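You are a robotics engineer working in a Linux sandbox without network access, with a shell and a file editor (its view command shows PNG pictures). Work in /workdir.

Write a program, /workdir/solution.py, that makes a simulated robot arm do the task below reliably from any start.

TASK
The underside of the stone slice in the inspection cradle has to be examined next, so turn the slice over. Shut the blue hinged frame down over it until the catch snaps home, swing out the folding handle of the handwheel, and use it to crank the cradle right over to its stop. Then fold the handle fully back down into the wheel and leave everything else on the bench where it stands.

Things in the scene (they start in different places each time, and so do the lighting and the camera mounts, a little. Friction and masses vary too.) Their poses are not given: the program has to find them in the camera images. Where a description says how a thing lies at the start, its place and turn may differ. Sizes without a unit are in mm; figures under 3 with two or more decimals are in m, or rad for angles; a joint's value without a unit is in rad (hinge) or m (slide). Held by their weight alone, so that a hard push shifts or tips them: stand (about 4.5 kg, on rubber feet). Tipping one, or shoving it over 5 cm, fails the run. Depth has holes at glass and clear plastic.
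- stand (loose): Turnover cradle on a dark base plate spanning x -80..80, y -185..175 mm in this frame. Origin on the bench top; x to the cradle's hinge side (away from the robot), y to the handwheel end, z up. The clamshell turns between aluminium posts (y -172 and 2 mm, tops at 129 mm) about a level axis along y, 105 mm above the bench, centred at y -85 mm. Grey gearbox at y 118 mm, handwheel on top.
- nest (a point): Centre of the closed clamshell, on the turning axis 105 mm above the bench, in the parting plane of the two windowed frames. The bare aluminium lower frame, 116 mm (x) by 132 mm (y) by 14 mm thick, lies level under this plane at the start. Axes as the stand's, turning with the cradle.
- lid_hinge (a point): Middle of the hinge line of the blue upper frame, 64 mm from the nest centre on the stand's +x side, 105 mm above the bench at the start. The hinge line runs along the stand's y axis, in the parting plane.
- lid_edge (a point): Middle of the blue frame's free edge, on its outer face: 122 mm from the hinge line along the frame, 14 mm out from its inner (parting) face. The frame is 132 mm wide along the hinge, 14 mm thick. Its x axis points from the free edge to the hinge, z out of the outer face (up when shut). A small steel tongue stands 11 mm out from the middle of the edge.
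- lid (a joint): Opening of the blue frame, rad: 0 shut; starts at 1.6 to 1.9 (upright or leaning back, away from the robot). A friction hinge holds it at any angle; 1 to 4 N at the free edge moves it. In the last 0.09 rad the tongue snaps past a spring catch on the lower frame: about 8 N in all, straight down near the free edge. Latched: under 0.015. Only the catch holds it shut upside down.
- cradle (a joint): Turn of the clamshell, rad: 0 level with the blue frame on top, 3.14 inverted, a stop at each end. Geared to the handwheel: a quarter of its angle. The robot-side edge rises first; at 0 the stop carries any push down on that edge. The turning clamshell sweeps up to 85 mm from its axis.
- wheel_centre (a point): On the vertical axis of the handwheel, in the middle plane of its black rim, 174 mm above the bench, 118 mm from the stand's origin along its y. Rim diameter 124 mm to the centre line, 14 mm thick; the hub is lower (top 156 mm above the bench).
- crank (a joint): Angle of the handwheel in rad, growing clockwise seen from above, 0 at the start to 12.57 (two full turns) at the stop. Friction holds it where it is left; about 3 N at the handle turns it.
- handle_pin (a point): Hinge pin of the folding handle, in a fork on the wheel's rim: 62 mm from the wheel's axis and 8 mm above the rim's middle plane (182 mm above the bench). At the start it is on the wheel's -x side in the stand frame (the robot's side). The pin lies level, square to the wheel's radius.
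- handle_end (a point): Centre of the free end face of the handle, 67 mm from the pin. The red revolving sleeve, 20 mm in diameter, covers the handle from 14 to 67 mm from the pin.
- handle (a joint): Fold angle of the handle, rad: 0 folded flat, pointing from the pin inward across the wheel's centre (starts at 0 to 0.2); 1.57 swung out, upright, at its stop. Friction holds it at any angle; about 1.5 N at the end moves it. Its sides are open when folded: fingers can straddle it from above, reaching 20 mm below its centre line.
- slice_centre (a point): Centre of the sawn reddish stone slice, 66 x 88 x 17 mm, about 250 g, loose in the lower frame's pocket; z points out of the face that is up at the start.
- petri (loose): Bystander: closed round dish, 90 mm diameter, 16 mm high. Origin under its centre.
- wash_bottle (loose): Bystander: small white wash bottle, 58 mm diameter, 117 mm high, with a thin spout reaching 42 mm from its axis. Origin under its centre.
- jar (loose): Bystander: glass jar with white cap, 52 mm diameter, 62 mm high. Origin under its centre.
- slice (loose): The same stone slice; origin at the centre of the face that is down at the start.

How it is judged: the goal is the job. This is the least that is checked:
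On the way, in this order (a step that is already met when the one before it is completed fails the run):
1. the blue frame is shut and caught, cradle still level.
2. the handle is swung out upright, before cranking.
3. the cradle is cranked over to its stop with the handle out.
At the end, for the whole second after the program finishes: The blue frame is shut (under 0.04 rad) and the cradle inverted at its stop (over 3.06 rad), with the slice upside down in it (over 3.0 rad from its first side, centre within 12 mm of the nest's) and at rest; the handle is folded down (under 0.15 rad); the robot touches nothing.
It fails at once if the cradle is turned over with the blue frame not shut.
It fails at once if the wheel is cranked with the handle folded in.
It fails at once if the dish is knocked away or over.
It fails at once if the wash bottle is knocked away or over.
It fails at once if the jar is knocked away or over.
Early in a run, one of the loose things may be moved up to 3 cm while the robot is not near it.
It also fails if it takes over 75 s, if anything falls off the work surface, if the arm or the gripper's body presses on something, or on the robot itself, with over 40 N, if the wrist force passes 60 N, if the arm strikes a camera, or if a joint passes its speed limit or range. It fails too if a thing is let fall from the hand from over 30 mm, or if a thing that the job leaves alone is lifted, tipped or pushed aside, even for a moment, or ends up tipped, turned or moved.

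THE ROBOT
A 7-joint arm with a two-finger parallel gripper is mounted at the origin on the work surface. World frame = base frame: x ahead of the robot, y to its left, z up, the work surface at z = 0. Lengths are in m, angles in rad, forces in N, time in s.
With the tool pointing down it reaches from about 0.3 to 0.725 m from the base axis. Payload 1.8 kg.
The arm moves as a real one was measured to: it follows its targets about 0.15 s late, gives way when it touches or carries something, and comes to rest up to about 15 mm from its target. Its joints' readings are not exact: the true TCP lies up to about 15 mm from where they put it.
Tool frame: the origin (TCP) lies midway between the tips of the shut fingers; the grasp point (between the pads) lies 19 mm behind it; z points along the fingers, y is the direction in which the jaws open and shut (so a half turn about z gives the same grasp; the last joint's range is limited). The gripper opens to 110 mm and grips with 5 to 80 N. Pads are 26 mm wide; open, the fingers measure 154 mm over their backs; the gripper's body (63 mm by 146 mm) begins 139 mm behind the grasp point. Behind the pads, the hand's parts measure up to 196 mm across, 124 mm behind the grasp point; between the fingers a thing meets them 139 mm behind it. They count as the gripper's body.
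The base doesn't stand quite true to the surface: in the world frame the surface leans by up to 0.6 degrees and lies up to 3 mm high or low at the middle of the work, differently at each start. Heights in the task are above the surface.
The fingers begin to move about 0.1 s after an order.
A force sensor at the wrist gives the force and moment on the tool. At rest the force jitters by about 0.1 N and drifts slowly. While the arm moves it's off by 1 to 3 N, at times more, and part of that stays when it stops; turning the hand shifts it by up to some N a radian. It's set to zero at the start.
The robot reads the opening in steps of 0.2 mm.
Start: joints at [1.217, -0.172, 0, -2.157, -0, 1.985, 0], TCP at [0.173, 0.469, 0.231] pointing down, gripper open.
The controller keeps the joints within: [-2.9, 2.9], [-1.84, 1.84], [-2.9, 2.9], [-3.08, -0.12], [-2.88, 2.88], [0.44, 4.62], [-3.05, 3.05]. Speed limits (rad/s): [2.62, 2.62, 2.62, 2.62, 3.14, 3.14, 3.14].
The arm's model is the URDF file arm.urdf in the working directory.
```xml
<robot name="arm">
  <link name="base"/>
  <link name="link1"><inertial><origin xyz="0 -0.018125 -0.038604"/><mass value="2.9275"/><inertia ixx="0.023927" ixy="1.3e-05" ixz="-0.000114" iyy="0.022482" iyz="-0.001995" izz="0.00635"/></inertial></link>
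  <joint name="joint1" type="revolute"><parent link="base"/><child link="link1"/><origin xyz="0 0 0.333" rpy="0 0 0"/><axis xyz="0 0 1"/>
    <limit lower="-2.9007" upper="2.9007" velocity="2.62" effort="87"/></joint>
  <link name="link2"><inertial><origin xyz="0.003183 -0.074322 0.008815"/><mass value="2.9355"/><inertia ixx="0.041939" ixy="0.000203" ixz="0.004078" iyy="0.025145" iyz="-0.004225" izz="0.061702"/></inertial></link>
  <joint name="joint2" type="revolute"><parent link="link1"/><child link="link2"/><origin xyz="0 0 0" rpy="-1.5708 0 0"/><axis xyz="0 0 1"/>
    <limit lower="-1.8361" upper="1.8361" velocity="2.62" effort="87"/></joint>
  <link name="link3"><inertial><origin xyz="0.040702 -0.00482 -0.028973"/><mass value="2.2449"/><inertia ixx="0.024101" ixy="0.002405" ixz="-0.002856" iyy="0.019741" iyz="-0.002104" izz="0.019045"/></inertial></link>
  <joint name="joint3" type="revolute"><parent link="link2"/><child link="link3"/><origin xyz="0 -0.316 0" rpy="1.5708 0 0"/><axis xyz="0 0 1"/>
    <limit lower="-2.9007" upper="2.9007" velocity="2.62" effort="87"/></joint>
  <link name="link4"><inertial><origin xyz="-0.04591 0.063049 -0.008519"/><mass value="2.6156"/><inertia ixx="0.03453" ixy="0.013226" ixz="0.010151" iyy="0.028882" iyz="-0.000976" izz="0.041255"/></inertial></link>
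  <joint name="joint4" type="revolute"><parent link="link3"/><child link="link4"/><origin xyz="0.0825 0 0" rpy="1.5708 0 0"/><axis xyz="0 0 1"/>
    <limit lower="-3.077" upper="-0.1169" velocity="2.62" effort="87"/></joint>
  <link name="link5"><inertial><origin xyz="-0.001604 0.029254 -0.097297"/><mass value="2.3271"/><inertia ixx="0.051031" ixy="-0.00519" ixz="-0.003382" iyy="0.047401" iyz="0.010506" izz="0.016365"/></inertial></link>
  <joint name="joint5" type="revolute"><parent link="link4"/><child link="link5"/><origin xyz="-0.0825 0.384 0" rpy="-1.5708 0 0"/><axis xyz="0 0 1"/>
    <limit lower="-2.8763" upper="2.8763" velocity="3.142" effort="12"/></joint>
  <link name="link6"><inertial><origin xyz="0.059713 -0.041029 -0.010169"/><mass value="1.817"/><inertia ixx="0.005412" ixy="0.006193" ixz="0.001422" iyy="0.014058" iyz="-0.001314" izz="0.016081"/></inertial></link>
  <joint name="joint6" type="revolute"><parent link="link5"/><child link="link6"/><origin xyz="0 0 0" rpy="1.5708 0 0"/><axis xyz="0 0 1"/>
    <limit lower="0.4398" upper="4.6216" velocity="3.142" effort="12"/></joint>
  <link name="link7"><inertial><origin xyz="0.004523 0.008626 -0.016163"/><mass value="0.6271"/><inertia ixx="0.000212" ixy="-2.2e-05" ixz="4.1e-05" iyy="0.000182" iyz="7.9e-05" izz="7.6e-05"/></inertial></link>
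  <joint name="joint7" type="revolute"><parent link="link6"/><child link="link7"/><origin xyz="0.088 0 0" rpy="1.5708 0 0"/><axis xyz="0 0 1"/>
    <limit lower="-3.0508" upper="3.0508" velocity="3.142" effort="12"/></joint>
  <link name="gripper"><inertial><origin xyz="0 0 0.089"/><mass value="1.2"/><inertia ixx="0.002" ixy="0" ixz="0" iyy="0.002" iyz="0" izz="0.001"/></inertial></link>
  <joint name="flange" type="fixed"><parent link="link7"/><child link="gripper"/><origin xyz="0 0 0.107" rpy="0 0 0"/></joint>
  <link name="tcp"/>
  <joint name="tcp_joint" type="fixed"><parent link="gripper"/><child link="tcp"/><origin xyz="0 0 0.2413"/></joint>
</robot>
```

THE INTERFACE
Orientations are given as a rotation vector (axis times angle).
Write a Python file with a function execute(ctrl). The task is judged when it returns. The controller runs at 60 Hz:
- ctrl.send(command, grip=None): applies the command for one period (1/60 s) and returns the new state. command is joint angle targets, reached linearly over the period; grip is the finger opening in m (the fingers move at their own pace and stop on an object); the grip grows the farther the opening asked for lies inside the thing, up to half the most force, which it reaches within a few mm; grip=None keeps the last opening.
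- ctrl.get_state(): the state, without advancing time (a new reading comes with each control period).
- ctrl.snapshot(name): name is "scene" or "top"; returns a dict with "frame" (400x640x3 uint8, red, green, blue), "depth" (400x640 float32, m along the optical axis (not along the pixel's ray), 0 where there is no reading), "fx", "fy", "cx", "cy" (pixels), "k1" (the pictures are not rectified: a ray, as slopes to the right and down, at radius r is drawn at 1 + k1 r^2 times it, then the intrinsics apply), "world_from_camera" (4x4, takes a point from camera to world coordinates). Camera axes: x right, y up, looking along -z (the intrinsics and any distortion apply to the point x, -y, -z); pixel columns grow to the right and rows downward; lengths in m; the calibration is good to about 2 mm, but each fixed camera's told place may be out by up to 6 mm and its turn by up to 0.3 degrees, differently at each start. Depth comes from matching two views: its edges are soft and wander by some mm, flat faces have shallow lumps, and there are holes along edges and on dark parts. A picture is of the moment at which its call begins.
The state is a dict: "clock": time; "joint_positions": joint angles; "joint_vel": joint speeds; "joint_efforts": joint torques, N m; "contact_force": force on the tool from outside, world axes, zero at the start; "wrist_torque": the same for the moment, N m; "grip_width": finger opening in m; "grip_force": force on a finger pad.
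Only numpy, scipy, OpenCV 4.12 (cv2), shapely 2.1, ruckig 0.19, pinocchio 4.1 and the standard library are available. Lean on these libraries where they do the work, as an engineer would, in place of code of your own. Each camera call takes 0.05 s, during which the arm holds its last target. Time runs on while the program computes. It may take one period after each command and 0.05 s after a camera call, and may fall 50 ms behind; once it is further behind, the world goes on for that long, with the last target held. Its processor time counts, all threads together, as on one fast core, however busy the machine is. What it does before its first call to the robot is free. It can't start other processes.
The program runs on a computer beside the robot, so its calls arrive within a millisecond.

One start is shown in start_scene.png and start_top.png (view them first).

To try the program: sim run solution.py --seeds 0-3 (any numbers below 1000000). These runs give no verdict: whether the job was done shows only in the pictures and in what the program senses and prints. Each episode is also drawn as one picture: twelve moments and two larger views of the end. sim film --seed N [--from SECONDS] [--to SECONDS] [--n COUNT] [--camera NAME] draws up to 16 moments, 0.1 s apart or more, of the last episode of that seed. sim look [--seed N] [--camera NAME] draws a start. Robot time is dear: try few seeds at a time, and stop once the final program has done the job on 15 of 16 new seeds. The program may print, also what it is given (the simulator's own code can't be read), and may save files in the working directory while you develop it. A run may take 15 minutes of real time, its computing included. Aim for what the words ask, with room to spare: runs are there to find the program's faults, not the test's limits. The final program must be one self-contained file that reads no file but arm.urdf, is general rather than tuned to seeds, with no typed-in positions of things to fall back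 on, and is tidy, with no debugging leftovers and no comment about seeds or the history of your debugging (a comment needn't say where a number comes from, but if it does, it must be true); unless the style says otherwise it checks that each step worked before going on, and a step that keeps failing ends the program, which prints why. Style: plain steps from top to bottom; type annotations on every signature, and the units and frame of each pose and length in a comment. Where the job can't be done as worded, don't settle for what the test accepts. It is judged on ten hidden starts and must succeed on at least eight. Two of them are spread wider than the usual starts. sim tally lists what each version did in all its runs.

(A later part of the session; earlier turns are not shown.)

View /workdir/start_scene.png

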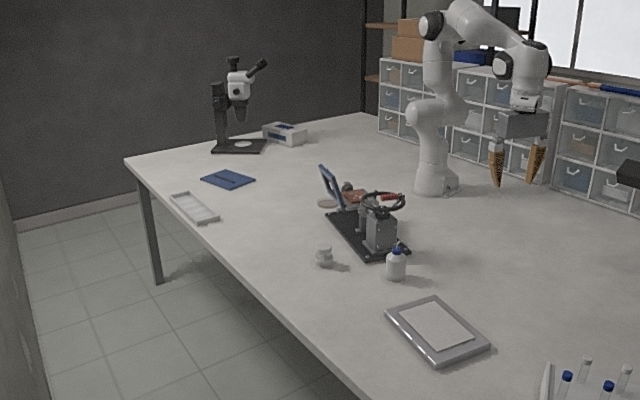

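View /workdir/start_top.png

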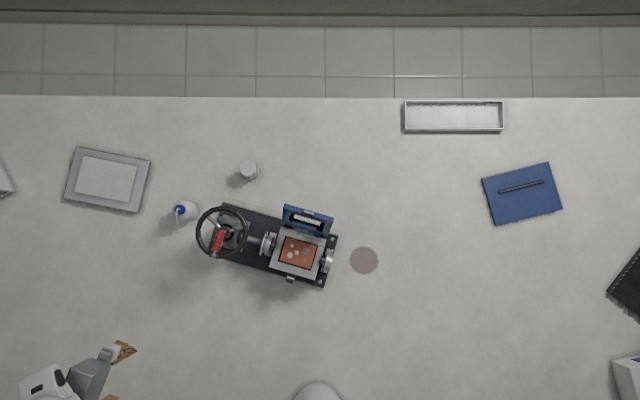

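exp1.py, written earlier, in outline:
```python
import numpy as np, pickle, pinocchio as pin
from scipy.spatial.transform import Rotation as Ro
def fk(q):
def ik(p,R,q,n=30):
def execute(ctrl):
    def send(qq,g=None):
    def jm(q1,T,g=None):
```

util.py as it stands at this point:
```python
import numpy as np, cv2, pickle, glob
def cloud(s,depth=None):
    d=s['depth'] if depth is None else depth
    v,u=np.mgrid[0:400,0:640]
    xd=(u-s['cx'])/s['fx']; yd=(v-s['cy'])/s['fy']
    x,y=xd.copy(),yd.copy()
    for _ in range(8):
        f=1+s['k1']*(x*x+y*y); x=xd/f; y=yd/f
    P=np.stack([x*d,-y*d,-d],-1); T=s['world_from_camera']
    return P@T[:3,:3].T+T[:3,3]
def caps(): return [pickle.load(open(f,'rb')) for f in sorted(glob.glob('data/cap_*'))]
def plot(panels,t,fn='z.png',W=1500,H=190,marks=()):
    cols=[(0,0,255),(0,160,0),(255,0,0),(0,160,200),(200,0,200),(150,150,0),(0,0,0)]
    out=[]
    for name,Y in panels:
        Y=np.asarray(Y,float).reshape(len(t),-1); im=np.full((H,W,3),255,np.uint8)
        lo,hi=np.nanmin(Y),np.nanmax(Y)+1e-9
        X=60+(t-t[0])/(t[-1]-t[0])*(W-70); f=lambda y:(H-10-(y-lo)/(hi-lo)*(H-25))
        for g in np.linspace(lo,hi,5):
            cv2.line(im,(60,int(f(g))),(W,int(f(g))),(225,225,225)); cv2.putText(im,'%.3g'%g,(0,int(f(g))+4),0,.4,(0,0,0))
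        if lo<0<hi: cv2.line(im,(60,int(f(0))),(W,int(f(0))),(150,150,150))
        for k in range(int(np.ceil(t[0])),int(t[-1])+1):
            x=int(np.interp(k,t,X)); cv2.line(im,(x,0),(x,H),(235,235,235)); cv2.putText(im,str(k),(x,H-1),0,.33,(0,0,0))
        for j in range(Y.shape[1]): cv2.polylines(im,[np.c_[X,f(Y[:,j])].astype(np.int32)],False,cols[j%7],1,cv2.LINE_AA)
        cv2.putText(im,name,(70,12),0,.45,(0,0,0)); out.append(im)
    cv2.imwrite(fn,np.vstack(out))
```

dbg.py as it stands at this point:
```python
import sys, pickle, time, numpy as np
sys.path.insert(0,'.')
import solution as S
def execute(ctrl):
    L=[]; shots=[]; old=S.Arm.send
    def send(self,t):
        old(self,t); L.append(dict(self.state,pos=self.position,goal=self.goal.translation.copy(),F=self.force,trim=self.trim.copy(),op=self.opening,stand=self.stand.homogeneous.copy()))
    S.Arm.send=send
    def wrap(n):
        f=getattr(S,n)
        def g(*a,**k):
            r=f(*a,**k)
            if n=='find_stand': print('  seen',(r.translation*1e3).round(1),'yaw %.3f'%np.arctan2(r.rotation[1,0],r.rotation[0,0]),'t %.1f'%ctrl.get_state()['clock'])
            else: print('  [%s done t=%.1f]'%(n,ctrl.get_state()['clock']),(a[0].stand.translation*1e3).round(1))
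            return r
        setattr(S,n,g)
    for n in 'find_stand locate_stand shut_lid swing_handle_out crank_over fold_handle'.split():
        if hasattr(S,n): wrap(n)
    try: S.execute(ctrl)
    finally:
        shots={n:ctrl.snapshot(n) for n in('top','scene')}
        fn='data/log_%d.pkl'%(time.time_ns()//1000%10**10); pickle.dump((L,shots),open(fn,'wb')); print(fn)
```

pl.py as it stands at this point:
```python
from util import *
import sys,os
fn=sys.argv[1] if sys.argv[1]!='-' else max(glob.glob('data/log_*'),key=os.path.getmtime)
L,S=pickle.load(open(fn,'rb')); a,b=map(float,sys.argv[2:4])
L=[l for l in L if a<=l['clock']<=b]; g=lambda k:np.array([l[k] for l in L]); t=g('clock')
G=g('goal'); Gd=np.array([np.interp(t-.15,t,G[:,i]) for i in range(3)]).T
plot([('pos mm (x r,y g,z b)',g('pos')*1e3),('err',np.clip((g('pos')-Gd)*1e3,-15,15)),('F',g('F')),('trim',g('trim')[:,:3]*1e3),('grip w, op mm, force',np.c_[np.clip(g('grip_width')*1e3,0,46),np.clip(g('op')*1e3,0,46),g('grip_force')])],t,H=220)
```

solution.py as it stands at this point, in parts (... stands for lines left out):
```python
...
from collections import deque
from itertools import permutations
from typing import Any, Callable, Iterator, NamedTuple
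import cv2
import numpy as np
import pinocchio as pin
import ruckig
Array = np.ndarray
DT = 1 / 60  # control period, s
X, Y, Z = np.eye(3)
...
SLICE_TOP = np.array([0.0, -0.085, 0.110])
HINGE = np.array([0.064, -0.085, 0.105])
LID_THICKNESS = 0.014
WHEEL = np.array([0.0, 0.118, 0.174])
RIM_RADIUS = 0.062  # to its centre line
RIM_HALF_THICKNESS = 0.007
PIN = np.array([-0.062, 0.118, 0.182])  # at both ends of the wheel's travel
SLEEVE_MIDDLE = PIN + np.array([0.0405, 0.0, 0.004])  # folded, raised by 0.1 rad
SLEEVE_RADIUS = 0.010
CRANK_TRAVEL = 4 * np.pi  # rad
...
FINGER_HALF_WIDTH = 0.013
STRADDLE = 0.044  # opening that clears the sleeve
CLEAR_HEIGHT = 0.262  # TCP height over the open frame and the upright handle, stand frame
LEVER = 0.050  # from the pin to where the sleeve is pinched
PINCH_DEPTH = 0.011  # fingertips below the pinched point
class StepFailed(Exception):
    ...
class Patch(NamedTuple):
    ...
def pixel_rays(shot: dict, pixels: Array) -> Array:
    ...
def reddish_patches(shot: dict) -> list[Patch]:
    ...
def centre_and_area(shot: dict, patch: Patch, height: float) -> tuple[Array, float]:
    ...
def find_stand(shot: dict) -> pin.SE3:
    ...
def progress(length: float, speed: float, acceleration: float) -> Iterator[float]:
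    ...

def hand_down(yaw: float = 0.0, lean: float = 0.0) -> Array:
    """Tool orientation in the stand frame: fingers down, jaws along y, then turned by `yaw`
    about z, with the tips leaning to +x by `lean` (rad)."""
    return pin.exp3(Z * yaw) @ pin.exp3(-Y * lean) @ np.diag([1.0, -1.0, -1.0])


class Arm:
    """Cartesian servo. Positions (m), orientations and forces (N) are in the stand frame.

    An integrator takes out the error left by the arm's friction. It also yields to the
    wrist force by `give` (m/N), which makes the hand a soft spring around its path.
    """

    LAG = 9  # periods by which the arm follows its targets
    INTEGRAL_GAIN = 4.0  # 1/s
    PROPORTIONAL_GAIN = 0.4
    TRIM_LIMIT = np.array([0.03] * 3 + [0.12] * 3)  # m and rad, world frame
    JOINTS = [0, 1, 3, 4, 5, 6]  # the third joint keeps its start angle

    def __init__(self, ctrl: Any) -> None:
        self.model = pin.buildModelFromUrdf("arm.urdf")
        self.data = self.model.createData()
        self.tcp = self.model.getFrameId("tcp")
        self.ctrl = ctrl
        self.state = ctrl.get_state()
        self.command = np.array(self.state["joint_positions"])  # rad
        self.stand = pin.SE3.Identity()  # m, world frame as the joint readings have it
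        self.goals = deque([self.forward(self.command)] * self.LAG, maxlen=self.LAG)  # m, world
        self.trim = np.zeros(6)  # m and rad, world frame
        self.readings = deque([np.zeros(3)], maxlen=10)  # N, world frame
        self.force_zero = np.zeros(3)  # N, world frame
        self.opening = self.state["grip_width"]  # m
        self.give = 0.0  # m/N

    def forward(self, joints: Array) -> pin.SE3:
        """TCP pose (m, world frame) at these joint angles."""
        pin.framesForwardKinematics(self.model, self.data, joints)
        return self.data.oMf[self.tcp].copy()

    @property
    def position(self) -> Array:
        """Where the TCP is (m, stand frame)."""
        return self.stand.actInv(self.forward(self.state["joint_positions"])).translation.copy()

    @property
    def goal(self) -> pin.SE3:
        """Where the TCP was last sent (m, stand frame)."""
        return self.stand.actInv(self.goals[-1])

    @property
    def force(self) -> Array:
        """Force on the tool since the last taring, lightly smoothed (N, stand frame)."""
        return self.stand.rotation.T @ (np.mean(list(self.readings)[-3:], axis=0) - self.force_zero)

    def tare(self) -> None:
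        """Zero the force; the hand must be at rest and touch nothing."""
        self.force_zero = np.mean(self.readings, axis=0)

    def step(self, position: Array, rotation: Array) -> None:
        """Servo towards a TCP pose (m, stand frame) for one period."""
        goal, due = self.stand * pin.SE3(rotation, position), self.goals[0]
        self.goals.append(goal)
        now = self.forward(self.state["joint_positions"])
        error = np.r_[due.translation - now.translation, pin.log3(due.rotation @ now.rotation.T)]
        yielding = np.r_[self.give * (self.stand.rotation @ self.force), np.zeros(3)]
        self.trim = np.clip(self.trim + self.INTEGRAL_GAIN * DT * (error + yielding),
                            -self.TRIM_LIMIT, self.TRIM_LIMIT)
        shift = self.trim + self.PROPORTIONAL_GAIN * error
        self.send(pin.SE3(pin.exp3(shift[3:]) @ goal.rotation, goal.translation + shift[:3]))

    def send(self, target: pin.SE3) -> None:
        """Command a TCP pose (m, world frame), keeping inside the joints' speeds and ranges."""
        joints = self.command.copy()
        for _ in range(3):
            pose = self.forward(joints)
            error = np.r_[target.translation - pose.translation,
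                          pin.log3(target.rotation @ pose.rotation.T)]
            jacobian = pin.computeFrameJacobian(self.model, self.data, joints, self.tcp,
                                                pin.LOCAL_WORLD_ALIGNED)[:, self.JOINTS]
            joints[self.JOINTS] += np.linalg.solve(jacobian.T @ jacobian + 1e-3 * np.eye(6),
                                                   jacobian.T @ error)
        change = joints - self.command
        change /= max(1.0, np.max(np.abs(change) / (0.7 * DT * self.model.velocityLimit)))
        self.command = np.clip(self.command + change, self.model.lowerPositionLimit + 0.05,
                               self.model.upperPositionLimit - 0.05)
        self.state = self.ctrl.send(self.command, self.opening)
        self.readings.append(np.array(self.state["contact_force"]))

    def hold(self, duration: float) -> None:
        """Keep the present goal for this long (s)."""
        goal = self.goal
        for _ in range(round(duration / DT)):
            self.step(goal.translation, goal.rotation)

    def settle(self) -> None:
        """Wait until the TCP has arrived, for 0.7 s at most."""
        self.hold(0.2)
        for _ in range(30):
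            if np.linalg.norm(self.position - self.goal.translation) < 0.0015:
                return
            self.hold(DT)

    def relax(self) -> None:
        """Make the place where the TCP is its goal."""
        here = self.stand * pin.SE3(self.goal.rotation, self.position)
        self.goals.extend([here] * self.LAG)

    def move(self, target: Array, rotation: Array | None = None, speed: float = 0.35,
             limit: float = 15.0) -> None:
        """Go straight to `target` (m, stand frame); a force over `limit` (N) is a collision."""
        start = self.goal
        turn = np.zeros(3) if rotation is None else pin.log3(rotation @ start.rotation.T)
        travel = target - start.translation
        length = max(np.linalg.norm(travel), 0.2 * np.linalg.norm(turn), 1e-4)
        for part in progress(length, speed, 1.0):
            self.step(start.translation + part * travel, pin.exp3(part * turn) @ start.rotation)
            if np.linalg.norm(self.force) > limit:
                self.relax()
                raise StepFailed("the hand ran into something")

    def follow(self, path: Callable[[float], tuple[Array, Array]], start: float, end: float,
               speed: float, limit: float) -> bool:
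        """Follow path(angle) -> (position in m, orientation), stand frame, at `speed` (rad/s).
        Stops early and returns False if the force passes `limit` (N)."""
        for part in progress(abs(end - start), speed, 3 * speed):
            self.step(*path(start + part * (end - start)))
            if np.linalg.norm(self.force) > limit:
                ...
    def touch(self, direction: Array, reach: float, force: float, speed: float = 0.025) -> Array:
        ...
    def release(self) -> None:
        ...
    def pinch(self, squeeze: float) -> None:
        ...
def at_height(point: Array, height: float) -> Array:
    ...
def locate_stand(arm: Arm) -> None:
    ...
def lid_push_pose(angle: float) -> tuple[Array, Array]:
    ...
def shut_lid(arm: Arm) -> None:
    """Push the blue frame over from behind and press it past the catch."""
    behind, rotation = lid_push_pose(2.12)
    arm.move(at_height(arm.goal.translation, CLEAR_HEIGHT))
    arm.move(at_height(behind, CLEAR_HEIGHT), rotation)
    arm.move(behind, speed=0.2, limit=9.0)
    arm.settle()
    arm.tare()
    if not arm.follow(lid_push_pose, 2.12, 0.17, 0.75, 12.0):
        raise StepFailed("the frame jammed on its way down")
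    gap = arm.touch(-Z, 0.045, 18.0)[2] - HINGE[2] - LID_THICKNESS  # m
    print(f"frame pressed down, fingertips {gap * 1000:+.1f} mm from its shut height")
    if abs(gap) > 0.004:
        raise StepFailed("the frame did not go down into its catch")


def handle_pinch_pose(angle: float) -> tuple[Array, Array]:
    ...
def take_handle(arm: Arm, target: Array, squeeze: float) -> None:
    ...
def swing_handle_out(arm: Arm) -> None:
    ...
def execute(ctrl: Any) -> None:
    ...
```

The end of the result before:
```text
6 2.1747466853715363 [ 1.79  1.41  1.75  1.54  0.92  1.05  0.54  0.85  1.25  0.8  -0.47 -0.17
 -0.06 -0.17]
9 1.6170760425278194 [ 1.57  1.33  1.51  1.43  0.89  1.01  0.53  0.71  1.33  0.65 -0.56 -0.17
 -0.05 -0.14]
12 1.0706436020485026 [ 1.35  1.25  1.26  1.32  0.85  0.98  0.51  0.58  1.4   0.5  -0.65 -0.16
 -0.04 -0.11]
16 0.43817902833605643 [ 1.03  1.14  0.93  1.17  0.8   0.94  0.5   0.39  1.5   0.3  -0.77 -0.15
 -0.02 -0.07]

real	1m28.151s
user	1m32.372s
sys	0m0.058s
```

```bash
cd /workdir; cat > tune.py <<'E'
import numpy as np, pinocchio as pin, solution as S, fake
from multiprocessing import Pool
def ev(a):
    ki,kp,lag,ff,w=a
    class A(S.Arm):
        INTEGRAL_GAIN=ki; PROPORTIONAL_GAIN=kp; LAG=lag; prev=None; sg=np.zeros(7)
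        def step(s,p,R):
            g=s.stand*pin.SE3(R,p); l=s.goals[-1]
            tw=np.r_[g.translation-l.translation,pin.log3(g.rotation@l.rotation.T)]*60
            J=pin.computeFrameJacobian(s.model,s.data,s.command,s.tcp,pin.LOCAL_WORLD_ALIGNED)[:,s.JOINTS]
            v=np.zeros(7); v[s.JOINTS]=np.linalg.solve(J,tw)
            s.sg=np.clip(s.sg+v/60/w,-1,1)
            Jf=pin.computeFrameJacobian(s.model,s.data,s.command,fake.FG,pin.LOCAL_WORLD_ALIGNED)
            K=Jf.T@(fake.KX[:,None]*Jf)+np.diag(fake.KQ)
            s.ctrl.off=ff*np.linalg.solve(K,np.array([1,1.1,.9,1.15,.8,.9,.5])*s.sg)
            S.Arm.step(s,p,R); log.append((s.position,s.stand.actInv(s.goals[0]).translation.copy(),p))
    class Fk(fake.Fake):
        off=0
        def send(s,c,g=None): return fake.Fake.send(s,c+s.off)
    log=[]; arm=A(Fk(fr=[1,1.1,.9,1.15,.8,.93,.5],delay=17,bias=[.39,1.5,.3,-.77,-.15,0,-.07]))
    def seg(f):
        n=len(log); f(); l=np.array(log[n:]); return l
    arm.move(np.array([.45,.2,.25]),S.hand_down()); arm.hold(.5)
    out=[]; ov=[]; st=[];lat=[]
    for t in ([.45,.2,.15],[.45,.2,.22],[.45,.05,.22],[.62,-.1,.26],[.62,-.1,.2],[.55,.1,.2],[.52,.1,.2]):
        p0=arm.position; t=np.array(t); u=(t-p0)/np.linalg.norm(t-p0)
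        l=seg(lambda:(arm.move(t),arm.hold(.8))); d=l[:,0]-t
        ov.append((d@u).max()); st.append(np.linalg.norm(d[-24])); lat.append(np.linalg.norm(d-np.outer(d@u,u),axis=1).max())
    c=arm.goal.translation+[.062,0,0]
    l=seg(lambda:arm.follow(lambda a:(c+.062*np.array([-np.cos(a),np.sin(a),0]),S.hand_down()),0,7,1.1,99))
    r=np.linalg.norm((l[:,0]-c)[:,:2],axis=1)-.062
    return a,'overshoot %.1f lateral %.1f err@.4s %.1f | circle rad max %.1f rms %.1f z %.1f'%tuple(1e3*np.array([np.mean(ov),np.mean(lat),np.mean(st),abs(r).max(),r.std(),abs(l[:,0,2]-c[2]).max()]))
if __name__=='__main__':
    A=[(4,.4,9,0,1)]+[(ki,kp,lag,ff,.004) for ff in(0,.9) for ki in(1.5,3) for kp in(0,.3) for lag in(9,11)]+[(1.5,0,9,.9,.002),(1.5,0,9,.9,.008),(1.5,0,8,.9,.004),(1.5,0,9,.7,.004)]
    for r in Pool(4).map(ev,A): print(*r)
E
OMP_NUM_THREADS=1 python tune.py
```

```text
(4, 0.4, 9, 0, 1) overshoot 9.5 lateral 9.6 err@.4s 7.4 | circle rad max 6.2 rms 2.3 z 3.0
(1.5, 0, 9, 0, 0.004) overshoot 8.4 lateral 9.5 err@.4s 3.5 | circle rad max 8.3 rms 2.1 z 1.8
(1.5, 0, 11, 0, 0.004) overshoot 3.7 lateral 9.7 err@.4s 4.0 | circle rad max 6.9 rms 2.1 z 1.8
(1.5, 0.3, 9, 0, 0.004) overshoot 7.8 lateral 8.2 err@.4s 4.6 | circle rad max 7.4 rms 1.8 z 1.6
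(1.5, 0.3, 11, 0, 0.004) overshoot 3.6 lateral 9.0 err@.4s 3.8 | circle rad max 6.3 rms 1.8 z 1.6
(3, 0, 9, 0, 0.004) overshoot 10.7 lateral 8.9 err@.4s 8.2 | circle rad max 6.5 rms 2.2 z 2.2
(3, 0, 11, 0, 0.004) overshoot 4.1 lateral 9.1 err@.4s 7.5 | circle rad max 6.2 rms 2.2 z 2.2
(3, 0.3, 9, 0, 0.004) overshoot 8.9 lateral 7.9 err@.4s 6.2 | circle rad max 5.9 rms 1.9 z 2.2
(3, 0.3, 11, 0, 0.004) overshoot 3.5 lateral 7.4 err@.4s 5.6 | circle rad max 5.2 rms 1.9 z 2.0
(1.5, 0, 9, 0.9, 0.004) overshoot 7.9 lateral 8.0 err@.4s 5.4 | circle rad max 3.1 rms 1.0 z 1.6
(1.5, 0, 11, 0.9, 0.004) overshoot 3.5 lateral 7.7 err@.4s 5.2 | circle rad max 2.2 rms 0.8 z 1.2
(1.5, 0.3, 9, 0.9, 0.004) overshoot 6.9 lateral 6.7 err@.4s 5.2 | circle rad max 4.5 rms 1.3 z 2.0
(1.5, 0.3, 11, 0.9, 0.004) overshoot 3.1 lateral 6.3 err@.4s 4.2 | circle rad max 3.3 rms 1.0 z 1.8
(3, 0, 9, 0.9, 0.004) overshoot 9.0 lateral 9.1 err@.4s 8.5 | circle rad max 9.2 rms 1.8 z 2.2
(3, 0, 11, 0.9, 0.004) overshoot 3.8 lateral 8.1 err@.4s 8.3 | circle rad max 5.6 rms 1.2 z 2.1
(3, 0.3, 9, 0.9, 0.004) overshoot 7.4 lateral 7.6 err@.4s 6.6 | circle rad max 7.9 rms 1.6 z 2.1
(3, 0.3, 11, 0.9, 0.004) overshoot 2.3 lateral 7.0 err@.4s 5.7 | circle rad max 7.0 rms 1.5 z 2.3
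(1.5, 0, 9, 0.9, 0.002) overshoot 7.7 lateral 7.5 err@.4s 5.8 | circle rad max 2.5 rms 0.8 z 1.6
(1.5, 0, 9, 0.9, 0.008) overshoot 8.1 lateral 8.2 err@.4s 5.4 | circle rad max 4.0 rms 1.3 z 1.8
(1.5, 0, 8, 0.9, 0.004) overshoot 10.0 lateral 8.1 err@.4s 6.3 | circle rad max 3.8 rms 1.1 z 1.7
(1.5, 0, 9, 0.7, 0.004) overshoot 8.5 lateral 7.8 err@.4s 5.0 | circle rad max 4.3 rms 1.3 z 1.2
```

```bash
cd /workdir; python - <<'E'
s=open('solution.py').read()
a=s.index('class Arm:'); b=s.index('    def hold(self')
new='''class Arm:
    """Cartesian servo. Positions (m), orientations and forces (N) are in the stand frame.

    The arm behaves as a soft spring and damper with friction in its joints, so each target
    is set ahead of the path by the deflection that the motion needs, and a slow integrator
    takes out the rest. The path yields to the wrist force by `give` (m/N).
    """

    # The arm's response, identified from logged motions. SI units; the six-vectors act at the flange.
    JOINT_STIFFNESS = np.diag([40.0, 30, 50, 25, 35, 25, 10])
    JOINT_DAMPING = np.diag([4.0, 6, 5, 5, 3, 2, 1])
    FLANGE_STIFFNESS = np.diag([750.0] * 3 + [15.0] * 3)
    FLANGE_DAMPING = np.diag([37.0] * 3 + [2.0] * 3)
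    FRICTION = np.array([0.9, 1.0, 0.8, 1.0, 0.7, 0.8, 0.45])
    DELAY = 5  # periods

    SMOOTHING = 24.0  # 1/s, of the critically damped filter on the joint path
    INTEGRAL_GAIN = 2.0  # 1/s
    TRIM_LIMIT = 0.08  # rad
    JOINTS = [0, 1, 3, 4, 5, 6]  # the third joint keeps its start angle

    def __init__(self, ctrl: Any) -> None:
        self.model = pin.buildModelFromUrdf("arm.urdf")
        self.data = self.model.createData()
        self.tcp = self.model.getFrameId("tcp")
        self.flange = self.model.getFrameId("gripper")
        self.ctrl = ctrl
        self.state = ctrl.get_state()
        self.stand = pin.SE3.Identity()  # m, world frame as the joint readings have it
        self.command = np.array(self.state["joint_positions"])  # rad
        self.target = self.forward(self.command)  # m, world frame
        self.path = deque([self.command] * self.DELAY, maxlen=self.DELAY)  # rad, newest last
        self.velocity = np.zeros(7)  # rad/s, of the path
        self.sliding = np.zeros(7)  # -1..1, the way each joint last moved
        self.trim = np.zeros(7)  # rad
        self.readings = deque([np.zeros(3)], maxlen=10)  # N, world frame
        self.force_zero = np.zeros(3)  # N, world frame
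        self.opening = self.state["grip_width"]  # m
        self.give = 0.0  # m/N

    def forward(self, joints: Array) -> pin.SE3:
        """TCP pose (m, world frame) at these joint angles."""
        pin.framesForwardKinematics(self.model, self.data, joints)
        return self.data.oMf[self.tcp].copy()

    def jacobian(self, joints: Array, frame: int) -> Array:
        """Jacobian of a frame, in world axes."""
        return pin.computeFrameJacobian(self.model, self.data, joints, frame, pin.LOCAL_WORLD_ALIGNED)

    def joint_change(self, joints: Array, twist: Array) -> Array:
        """The small joint change (rad) that moves the TCP by `twist` (m and rad, world frame)."""
        jacobian = self.jacobian(joints, self.tcp)[:, self.JOINTS]
        change = np.zeros(7)
        change[self.JOINTS] = np.linalg.solve(jacobian.T @ jacobian + 3e-4 * np.eye(6), jacobian.T @ twist)
        return change

    def inverse(self, target: pin.SE3) -> Array:
        """Joint angles for a TCP pose (m, world frame) close to the present one."""
        joints = self.path[-1].copy()
        for _ in range(3):
            pose = self.forward(joints)
            joints += self.joint_change(joints, np.r_[target.translation - pose.translation,
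                                                      pin.log3(target.rotation @ pose.rotation.T)])
        return joints

    @property
    def position(self) -> Array:
        """Where the TCP is (m, stand frame)."""
        return self.stand.actInv(self.forward(self.state["joint_positions"])).translation.copy()

    @property
    def goal(self) -> pin.SE3:
        """Where the TCP was last sent (m, stand frame)."""
        return self.stand.actInv(self.target)

    @property
    def force(self) -> Array:
        """Force on the tool since the last taring, lightly smoothed (N, stand frame)."""
        return self.stand.rotation.T @ (np.mean(list(self.readings)[-3:], axis=0) - self.force_zero)

    def tare(self) -> None:
        """Zero the force; the hand must be at rest and touch nothing."""
        self.force_zero = np.mean(self.readings, axis=0)

    def deflection(self, joints: Array, acceleration: Array) -> Array:
        """How far (rad) the targets must lead the joints to move them along the path."""
        jacobian = self.jacobian(joints, self.flange)
        stiffness = self.JOINT_STIFFNESS + jacobian.T @ self.FLANGE_STIFFNESS @ jacobian
        damping = self.JOINT_DAMPING + jacobian.T @ self.FLANGE_DAMPING @ jacobian
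        torque = (pin.crba(self.model, self.data, joints) @ acceleration
                  + damping @ self.velocity + self.FRICTION * self.sliding)
        return np.linalg.solve(stiffness, torque)

    def step(self, position: Array, rotation: Array) -> None:
        """Servo towards a TCP pose (m, stand frame) for one period."""
        self.target = self.stand * pin.SE3(rotation, position)
        joints = self.path[-1]
        yielding = self.joint_change(joints, np.r_[self.give * self.stand.rotation @ self.force, 0, 0, 0])
        error = self.path[0] + yielding - self.state["joint_positions"]
        self.trim = np.clip(self.trim + self.INTEGRAL_GAIN * DT * error, -self.TRIM_LIMIT, self.TRIM_LIMIT)

        acceleration = self.SMOOTHING * (self.SMOOTHING * (self.inverse(self.target) - joints)
                                         - 2 * self.velocity)
        self.velocity += DT * acceleration
        self.sliding = np.clip(self.sliding + DT * self.velocity / 0.002, -1, 1)
        self.path.append(joints + DT * self.velocity)

        change = self.path[-1] + self.deflection(joints, acceleration) + self.trim - self.command
        top_speed = 0.75 * DT * self.model.velocityLimit
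        self.command = np.clip(self.command + np.clip(change, -top_speed, top_speed),
                               self.model.lowerPositionLimit + 0.05, self.model.upperPositionLimit - 0.05)
        self.state = self.ctrl.send(self.command, self.opening)
        self.readings.append(np.array(self.state["contact_force"]))

'''
s=s[:a]+new+s[b:]
s=s.replace('''        here = self.stand * pin.SE3(self.goal.rotation, self.position)
        self.goals.extend([here] * self.LAG)
''','''        self.target = self.stand * pin.SE3(self.goal.rotation, self.position)
''')
open('solution.py','w').write(s)
E
cat > tune.py <<'E'
import numpy as np, pinocchio as pin, solution as S, fake
from multiprocessing import Pool
def ev(a):
    ki,lag,sm,fs=a
    class A(S.Arm):
        INTEGRAL_GAIN=ki; DELAY=lag; SMOOTHING=sm
        def step(s,p,R):
            S.Arm.step(s,p,R); log.append((s.position,p,p))
    log=[]; arm=A(fake.Fake(fr=fs*np.array([1,1.1,.9,1.15,.8,.93,.5]),delay=17,bias=[.39,1.5,.3,-.77,-.15,0,-.07]))
    def seg(f):
        n=len(log); f(); l=np.array(log[n:]); return l
    arm.move(np.array([.45,.2,.25]),S.hand_down()); arm.hold(.5)
    out=[]; ov=[]; st=[];lat=[]
    for t in ([.45,.2,.15],[.45,.2,.22],[.45,.05,.22],[.62,-.1,.26],[.62,-.1,.2],[.55,.1,.2],[.52,.1,.2]):
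        p0=arm.position; t=np.array(t); u=(t-p0)/np.linalg.norm(t-p0)
        l=seg(lambda:(arm.move(t),arm.hold(.8))); d=l[:,0]-t
        ov.append((d@u).max()); st.append(np.linalg.norm(d[-30])); lat.append(np.linalg.norm(d-np.outer(d@u,u),axis=1).max())
    c=arm.goal.translation+[.062,0,0]
    l=seg(lambda:arm.follow(lambda a:(c+.062*np.array([-np.cos(a),np.sin(a),0]),S.hand_down()),0,7,1.1,99))
    r=np.linalg.norm((l[:,0]-c)[:,:2],axis=1)-.062
    return a,'overshoot %.1f lateral %.1f err@.3s %.1f | circle rad max %.1f rms %.1f z %.1f'%tuple(1e3*np.array([np.mean(ov),np.mean(lat),np.mean(st),abs(r).max(),r.std(),abs(l[:,0,2]-c[2]).max()]))
if __name__=='__main__':
    A=[(ki,lag,24,1) for ki in(1,2,3) for lag in(4,5,6)]+[(2,5,24,.7),(2,5,24,1.3),(2,5,18,1)]
    for r in Pool(4).map(ev,A): print(*r)
E
OMP_NUM_THREADS=1 python tune.py; python -c "
from exp1 import *; M=pin.crba(m,D,np.ones(7)); print(np.abs(M-M.T).max())"
```

```text
(1, 4, 24, 1) overshoot 3.4 lateral 3.9 err@.3s 4.1 | circle rad max 2.7 rms 0.7 z 0.8
(1, 5, 24, 1) overshoot 1.8 lateral 3.6 err@.3s 2.8 | circle rad max 1.9 rms 0.7 z 0.8
(1, 6, 24, 1) overshoot 0.4 lateral 3.6 err@.3s 2.5 | circle rad max 1.9 rms 0.7 z 0.9
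(2, 4, 24, 1) overshoot 3.5 lateral 5.5 err@.3s 3.6 | circle rad max 3.4 rms 1.0 z 1.8
(2, 5, 24, 1) overshoot 1.3 lateral 4.1 err@.3s 2.0 | circle rad max 3.5 rms 0.9 z 1.6
(2, 6, 24, 1) overshoot 0.1 lateral 3.6 err@.3s 2.2 | circle rad max 5.0 rms 1.0 z 1.6
(3, 4, 24, 1) overshoot 3.9 lateral 6.2 err@.3s 3.4 | circle rad max 4.3 rms 1.4 z 2.4
(3, 5, 24, 1) overshoot 1.4 lateral 5.8 err@.3s 2.3 | circle rad max 2.7 rms 0.9 z 2.4
(3, 6, 24, 1) overshoot 0.2 lateral 6.0 err@.3s 3.3 | circle rad max 5.9 rms 1.1 z 2.7
(2, 5, 24, 0.7) overshoot 1.2 lateral 4.8 err@.3s 2.3 | circle rad max 4.7 rms 0.9 z 1.9
(2, 5, 24, 1.3) overshoot 1.6 lateral 6.7 err@.3s 2.6 | circle rad max 3.2 rms 1.3 z 0.9
(2, 5, 18, 1) overshoot 0.8 lateral 3.9 err@.3s 1.3 | circle rad max 3.3 rms 0.9 z 1.6
0.0
```

```bash
cd /workdir; sed -i 's/SMOOTHING = 24.0/SMOOTHING = 20.0/; s/INTEGRAL_GAIN = 2.0/INTEGRAL_GAIN = 1.4/; s/0.045, 18.0/0.07, 28.0/; s/if abs(gap) > 0.004/if abs(gap) > 0.01/' solution.py
python - <<'E'
s=open('dbg.py').read()
s=s.replace("old=S.Arm.send","old=S.Arm.step").replace("def send(self,t):","def send(self,*t):").replace("old(self,t)","old(self,*t)").replace("S.Arm.send=send","S.Arm.step=send")
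open('dbg.py','w').write(s)
E
sed -i 's/t-.15/t-.175/' pl.py
sim run dbg.py --seeds 0; python pl.py - 0 75
```

View /workdir/z.png

```text
seed 0: ran (20.47 s)
  peaks (forces smoothed over 0.04 s; joint_speed as a share of its limit): {'wrist_N': 34.46, 'joint_speed': 0.67}
  printed:
      seen [531.1  35.7   0. ] yaw 0.138 t 0.1
      seen [531.4  35.5   0. ] yaw 0.137 t 1.6
      [locate_stand done t=11.9] [534.2  32.7  10. ]
    frame pressed down, fingertips +5.9 mm from its shut height
      [shut_lid done t=19.1] [534.2  32.7  10. ]
    Stopped: the hand ran into something
    data/log_7617675909.pkl
seed 0 drawn, picture: /workdir/pics/film_9_0.png
1 run
```

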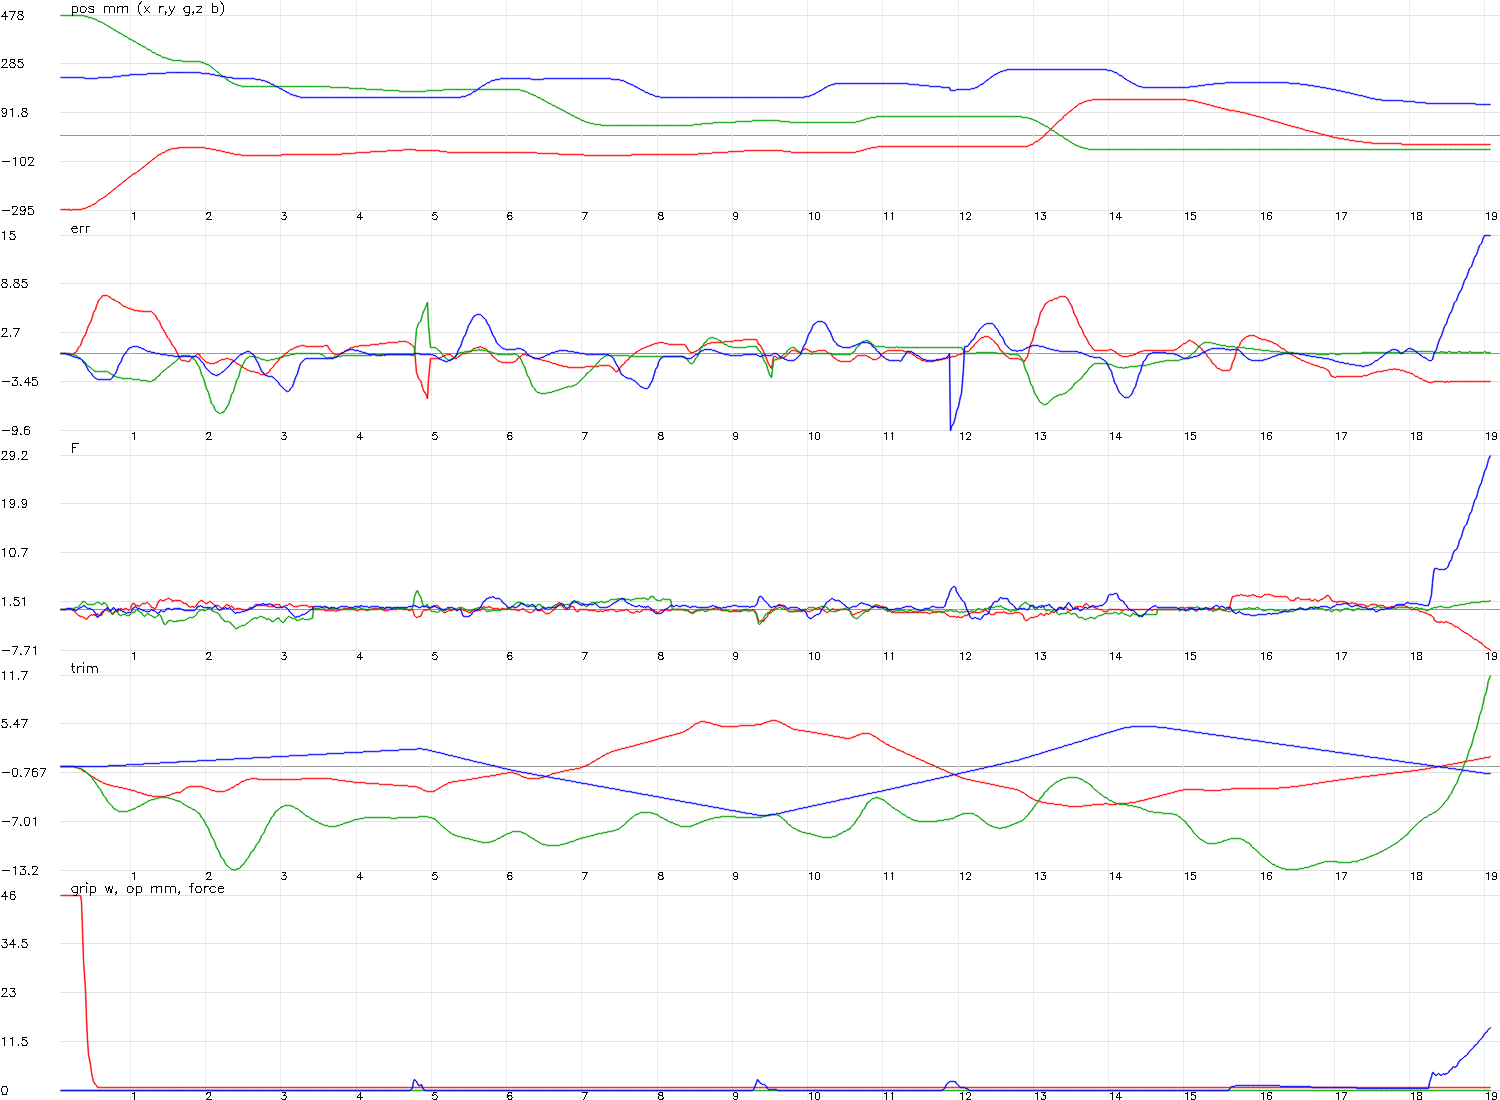

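```bash
cd /workdir; cat > exp2.py <<'E'
import sys; sys.path.insert(0,'.')
import dbg, solution as S, numpy as np
def ex(ctrl):
    arm=S.Arm(ctrl); S.locate_stand(arm); S.shut_lid(arm)
    arm.move(S.at_height(arm.goal.translation,.14),limit=60)
    for p in ([-.035,-.055,.14],[.0,-.033,.14],[.04,-.033,.14],[0,-.137,.14],[0,-.085,.14],[-.13,-.085,.025]):
        p=np.array(p); arm.move(S.at_height(p,.14)); arm.move(p); arm.settle(); arm.tare(); c=arm.touch(-S.Z,.05,2.5); print(p,(c*1e3).round(1)); arm.move(S.at_height(p,.14))
    arm.move(np.array([-.13,-.085,.25])); arm.move(np.array([-.15,.3,.25])); arm.hold(.2)
def execute(ctrl):
    S.execute=ex; dbg.execute(ctrl)
E
sim run exp2.py --seeds 0; cat > end.py <<'E'
from util import *
import sys,os
fs=sorted(glob.glob('data/log_*'),key=os.path.getmtime)[-int(sys.argv[1]):]; T=[]
for f in fs:
    L,S=pickle.load(open(f,'rb')); M=L[-1]['stand']; row=[]
    for n in('top','scene'):
        s=S[n]; c=np.linalg.inv(s['world_from_camera'])@M@[0,0,.13,1]; u=int(s['cx']+s['fx']*c[0]/-c[2]); v=int(s['cy']+s['fy']*c[1]/c[2])
        row.append(s['frame'][v-55:v+55,u-90:u+90,::-1] if n=='top' else s['frame'][v-55:v+55,u-70:u+70,::-1])
    T.append(np.hstack(row)); cv2.putText(T[-1],f[-8:-4],(2,10),0,.35,(0,0,255))
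k=1 if len(T)<3 else 2
while len(T)%k: T.append(T[0]*0)
im=np.vstack([np.hstack(T[i:i+k]) for i in range(0,len(T),k)]); z=1700/im.shape[1]
cv2.imwrite('z2.png',cv2.resize(im,None,fx=z,fy=z,interpolation=cv2.INTER_CUBIC))
E
python end.py 1
```

View /workdir/z2.png

```text
seed 0: ran (39.2 s)
  peaks (forces smoothed over 0.04 s; joint_speed as a share of its limit): {'wrist_N': 33.6, 'joint_speed': 0.67}
  printed:
      seen [531.1  35.7   0. ] yaw 0.138 t 0.1
      seen [531.4  35.5   0. ] yaw 0.137 t 1.6
      [locate_stand done t=11.9] [534.2  32.7  10. ]
    frame pressed down, fingertips +5.9 mm from its shut height
      [shut_lid done t=19.1] [534.2  32.7  10. ]
    [-0.035 -0.055  0.14 ] [-35.9 -55.1 127. ]
    [ 0.    -0.033  0.14 ] [ -1.  -32.8 124.9]
    [ 0.04  -0.033  0.14 ] [ 39.1 -33.2 122.3]
    [ 0.    -0.137  0.14 ] [  -0.5 -137.8  124.5]
    [ 0.    -0.085  0.14 ] [ 1.000e-01 -8.500e+01  1.126e+02]
    [-0.13  -0.085  0.025] [-130.3  -85.3   -1.9]
    data/log_7684369643.pkl
seed 0 drawn, picture: /workdir/pics/film_10_0.png
1 run
```

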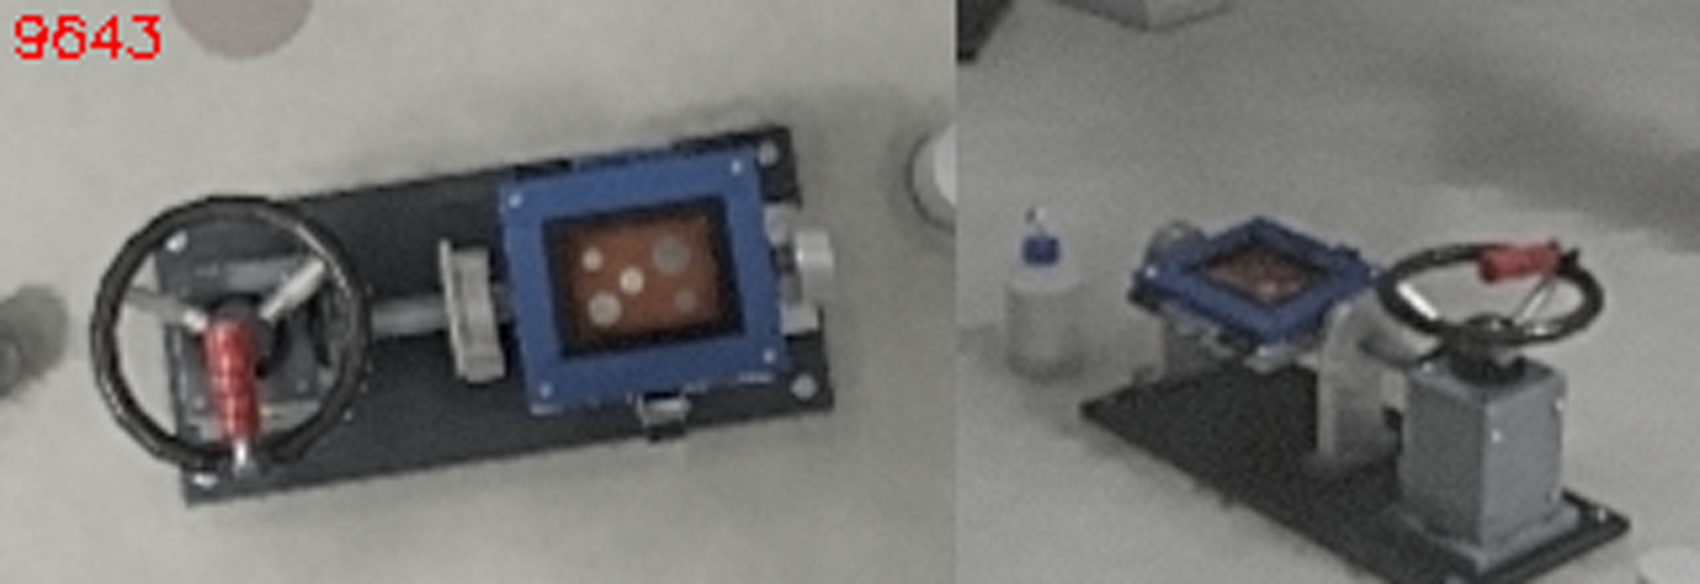

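```bash
cd /workdir; python - <<'E'
from util import *
from exp1 import fk
L,S=pickle.load(open('data/log_7684369643.pkl','rb'))
b=[l for l in L if 14.3<l['clock']<14.6]
b=[l for l in L if 19.9<l['clock']<20.2]
F0=np.mean([l['contact_force'] for l in b],0); M0=np.mean([l['wrist_torque'] for l in b],0)
for l in L:
    if 17.6<l['clock']<19.8 and round(l['clock']*60)%4==0:
        R=l['stand'][:3,:3]; F=R.T@(l['contact_force']-F0); M=R.T@(l['wrist_torque']-M0); p,Rt=fk(l['joint_positions'])
        print(round(l['clock'],2),(l['pos']*1e3).round(1),F.round(1),M.round(2),round(l['grip_force'],1),(R.T@Rt[:,2]).round(3),[ (round((-Lz*F[0]-M[1])/F[2]*1e3),round((M[0]-Lz*F[1])/F[2]*1e3)) for Lz in(.2413,.348)],l['grip_width'])
print()
for l in L:
    if l['clock']>20.2 and l['F'][2]>4 and l['grip_force']>1 and round(l['clock']*60)%4==0:
        R=l['stand'][:3,:3]; F=R.T@(l['contact_force']-F0); M=R.T@(l['wrist_torque']-M0)
        print(round(l['clock'],2),(l['pos']*1e3).round(1),F.round(1),M.round(2))
E
```

```text
17.67 [-32.4 -54.8 140.1] [0.2 0.3 0.3] [ 0.03 -0.23 -0.  ] 0.4 [-0.003 -0.    -1.   ] [(658, -170), (558, -289)] 0.000513
17.73 [-32.8 -54.8 138.9] [0.4 0.4 0.3] [ 0.05 -0.22 -0.  ] 0.4 [-0.003 -0.001 -1.   ] [(462, -172), (277, -331)] 0.000513
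17.8 [-32.9 -54.8 138.4] [0.7 0.4 0.8] [ 0.04 -0.23 -0.01] 0.4 [-0.002 -0.001 -1.   ] [(74, -61), (-17, -111)] 0.000513
17.87 [-33.  -54.8 138. ] [0.7 0.3 1. ] [ 0.05 -0.22 -0.01] 0.4 [-0.002 -0.001 -1.   ] [(51, -29), (-25, -63)] 0.000513
17.93 [-33.2 -54.8 137.1] [0.5 0.4 1.2] [ 0.03 -0.19  0.01] 0.4 [-0.002 -0.001 -1.   ] [(61, -48), (19, -80)] 0.000513
18.0 [-33.4 -54.8 135.7] [0.1 0.4 1.2] [ 0.04 -0.07 -0.  ] 0.4 [-0.002 -0.001 -1.   ] [(43, -58), (35, -98)] 0.000513
18.07 [-33.7 -54.7 133.8] [-0.1  0.5  1.3] [0.03 0.03 0.  ] 0.4 [-0.003 -0.    -1.   ] [(-3, -80), (6, -125)] 0.000513
18.13 [-34.1 -54.7 131.7] [-0.7  0.2  1. ] [0.04 0.12 0.  ] 0.5 [-0.005 -0.    -1.   ] [(34, -9), (102, -31)] 0.000513
18.2 [-34.4 -54.7 129.5] [-0.9 -0.1  0.8] [0.04 0.21 0.01] 0.5 [-0.006  0.    -1.   ] [(7, 91), (127, 109)] 0.000513
18.27 [-34.6 -54.7 127.5] [-1.2  0.2  2.6] [0.08 0.39 0.01] 1.7 [-0.007  0.    -1.   ] [(-38, 16), (11, 10)] 0.000513
18.33 [-34.6 -54.8 126.9] [-2.8  0.5  7.9] [0.22 1.04 0.  ] 3.7 [-0.007  0.    -1.   ] [(-47, 13), (-9, 6)] 0.000513
18.4 [-34.5 -54.8 126.9] [-2.6  0.5  7.5] [0.2  0.99 0.  ] 3.6 [-0.007  0.    -1.   ] [(-49, 10), (-12, 2)] 0.000513
18.47 [-34.6 -54.8 126.9] [-2.5  0.4  7.7] [0.2  0.96 0.  ] 3.7 [-0.007  0.    -1.   ] [(-47, 13), (-13, 7)] 0.000513
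18.53 [-34.6 -54.8 126.7] [-2.8  0.6  9.6] [ 0.25  1.11 -0.  ] 4.5 [-0.007  0.    -1.   ] [(-44, 12), (-13, 6)] 0.000513
18.6 [-34.6 -54.8 126.5] [-3.5  0.8 11.4] [0.31 1.29 0.02] 5.4 [-0.007  0.    -1.   ] [(-40, 10), (-7, 3)] 0.000513
18.67 [-34.5 -54.8 126.2] [-4.1  0.9 13.9] [0.37 1.55 0.01] 6.9 [-0.006  0.    -1.   ] [(-41, 11), (-10, 4)] 0.000513
18.73 [-34.5 -54.8 126. ] [-4.5  1.1 16.2] [0.4  1.78 0.01] 7.9 [-0.006  0.    -1.   ] [(-42, 8), (-13, 0)] 0.000513
18.8 [-34.5 -54.8 125.8] [-5.2  1.3 18.5] [0.48 2.02 0.  ] 9.1 [-0.006  0.    -1.   ] [(-42, 9), (-12, 2)] 0.000513
18.87 [-34.5 -54.8 125.5] [-5.8  1.4 21.3] [0.53 2.29 0.01] 10.4 [-0.005  0.    -1.   ] [(-42, 9), (-12, 2)] 0.000513
18.93 [-34.5 -54.8 125.3] [-6.4  1.5 24. ] [0.6  2.54 0.01] 11.8 [-0.005 -0.    -1.   ] [(-41, 10), (-12, 4)] 0.000513
19.0 [-34.5 -54.8 125.1] [-7.3  1.4 26.9] [0.66 2.82 0.02] 13.2 [-0.005 -0.    -1.   ] [(-39, 12), (-10, 6)] 0.000513
19.07 [-34.5 -54.8 124.9] [-8.   1.7 30. ] [0.74 3.11 0.02] 14.7 [-0.004 -0.    -1.   ] [(-39, 11), (-11, 4)] 0.000513
19.13 [-34.7 -54.7 124.6] [-7.4  1.6 34.6] [0.74 3.27 0.03] 16.5 [-0.004 -0.    -1.   ] [(-43, 10), (-20, 5)] 0.000513
19.2 [-34.7 -54.7 126.3] [-3.5  0.9 11.1] [0.3  1.13 0.  ] 4.1 [-0.002 -0.001 -1.   ] [(-26, 7), (7, -1)] 0.000513
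19.27 [-34.9 -54.7 126. ] [-1.8  0.8 14.3] [0.29 0.77 0.01] 7.8 [-0.003 -0.    -1.   ] [(-23, 7), (-9, 1)] 0.000513
19.33 [-34.5 -54.8 126.5] [-3.4  1.   9.1] [ 0.34  1.23 -0.  ] 4.6 [-0.002 -0.001 -1.   ] [(-44, 12), (-4, 0)] 0.000513
19.4 [-34.5 -54.8 126.8] [-2.8  0.7  6.1] [0.29 0.95 0.  ] 3.0 [-0.002 -0.001 -1.   ] [(-45, 19), (3, 7)] 0.000513
19.47 [-34.5 -54.8 127. ] [-2.3  0.7  4.7] [ 0.24  0.78 -0.01] 2.2 [-0.002 -0.001 -1.   ] [(-48, 15), (5, -1)] 0.000513
19.53 [-34.5 -54.8 127.1] [-2.3  0.7  3.8] [0.22 0.78 0.  ] 1.9 [-0.002 -0.001 -1.   ] [(-62, 13), (1, -7)] 0.000513
19.6 [-34.3 -54.8 127.4] [-1.4  0.6  1.9] [0.16 0.53 0.  ] 1.0 [-0.002 -0.001 -1.   ] [(-102, 5), (-24, -31)] 0.000513
19.67 [-33.7 -55.  127.9] [-0.3  0.4 -0.1] [0.02 0.06 0.  ] 0.1 [-0.001 -0.001 -1.   ] [(-130, 617), (-431, 970)] 0.000513
19.73 [-32.9 -55.3 128.6] [-0.2  0.1  0.1] [ 0.01 -0.01  0.01] 0.0 [ 0.001 -0.001 -1.   ] [(458, -180), (627, -292)] 0.000513

21.07 [-35.9 -55.1 127. ] [-1.8  0.5  6.5] [0.14 0.7  0.  ]
21.13 [-35.8 -55.2 127.4] [-1.3  0.7  3.1] [0.16 0.55 0.01]
23.07 [ -1.  -32.8 124.8] [-2.1  0.4  6.1] [0.15 0.64 0.  ]
23.13 [ -0.9 -32.8 125. ] [-1.5  0.4  3.8] [ 0.16  0.52 -0.01]
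25.33 [ 39.1 -33.2 122.2] [-2.1  0.4  6.1] [0.11 0.7  0.  ]
25.4 [ 39.2 -33.2 122.5] [-1.8  0.4  3.1] [ 0.12  0.51 -0.01]
27.67 [  -0.4 -137.7  124.5] [-1.7  1.   5.8] [0.27 0.58 0.01]
30.2 [ 1.000e-01 -8.500e+01  1.125e+02] [-2.   0.6  7. ] [ 0.21  0.7  -0.  ]
30.27 [ 1.000e-01 -8.500e+01  1.127e+02] [-1.6  0.6  5.5] [0.2  0.65 0.  ]
34.33 [-130.3  -85.3   -2.1] [-2.5  1.  10.6] [0.35 0.96 0.  ]
34.4 [-130.3  -85.3   -2. ] [-2.5  0.8 10.2] [0.35 1.11 0.01]
```

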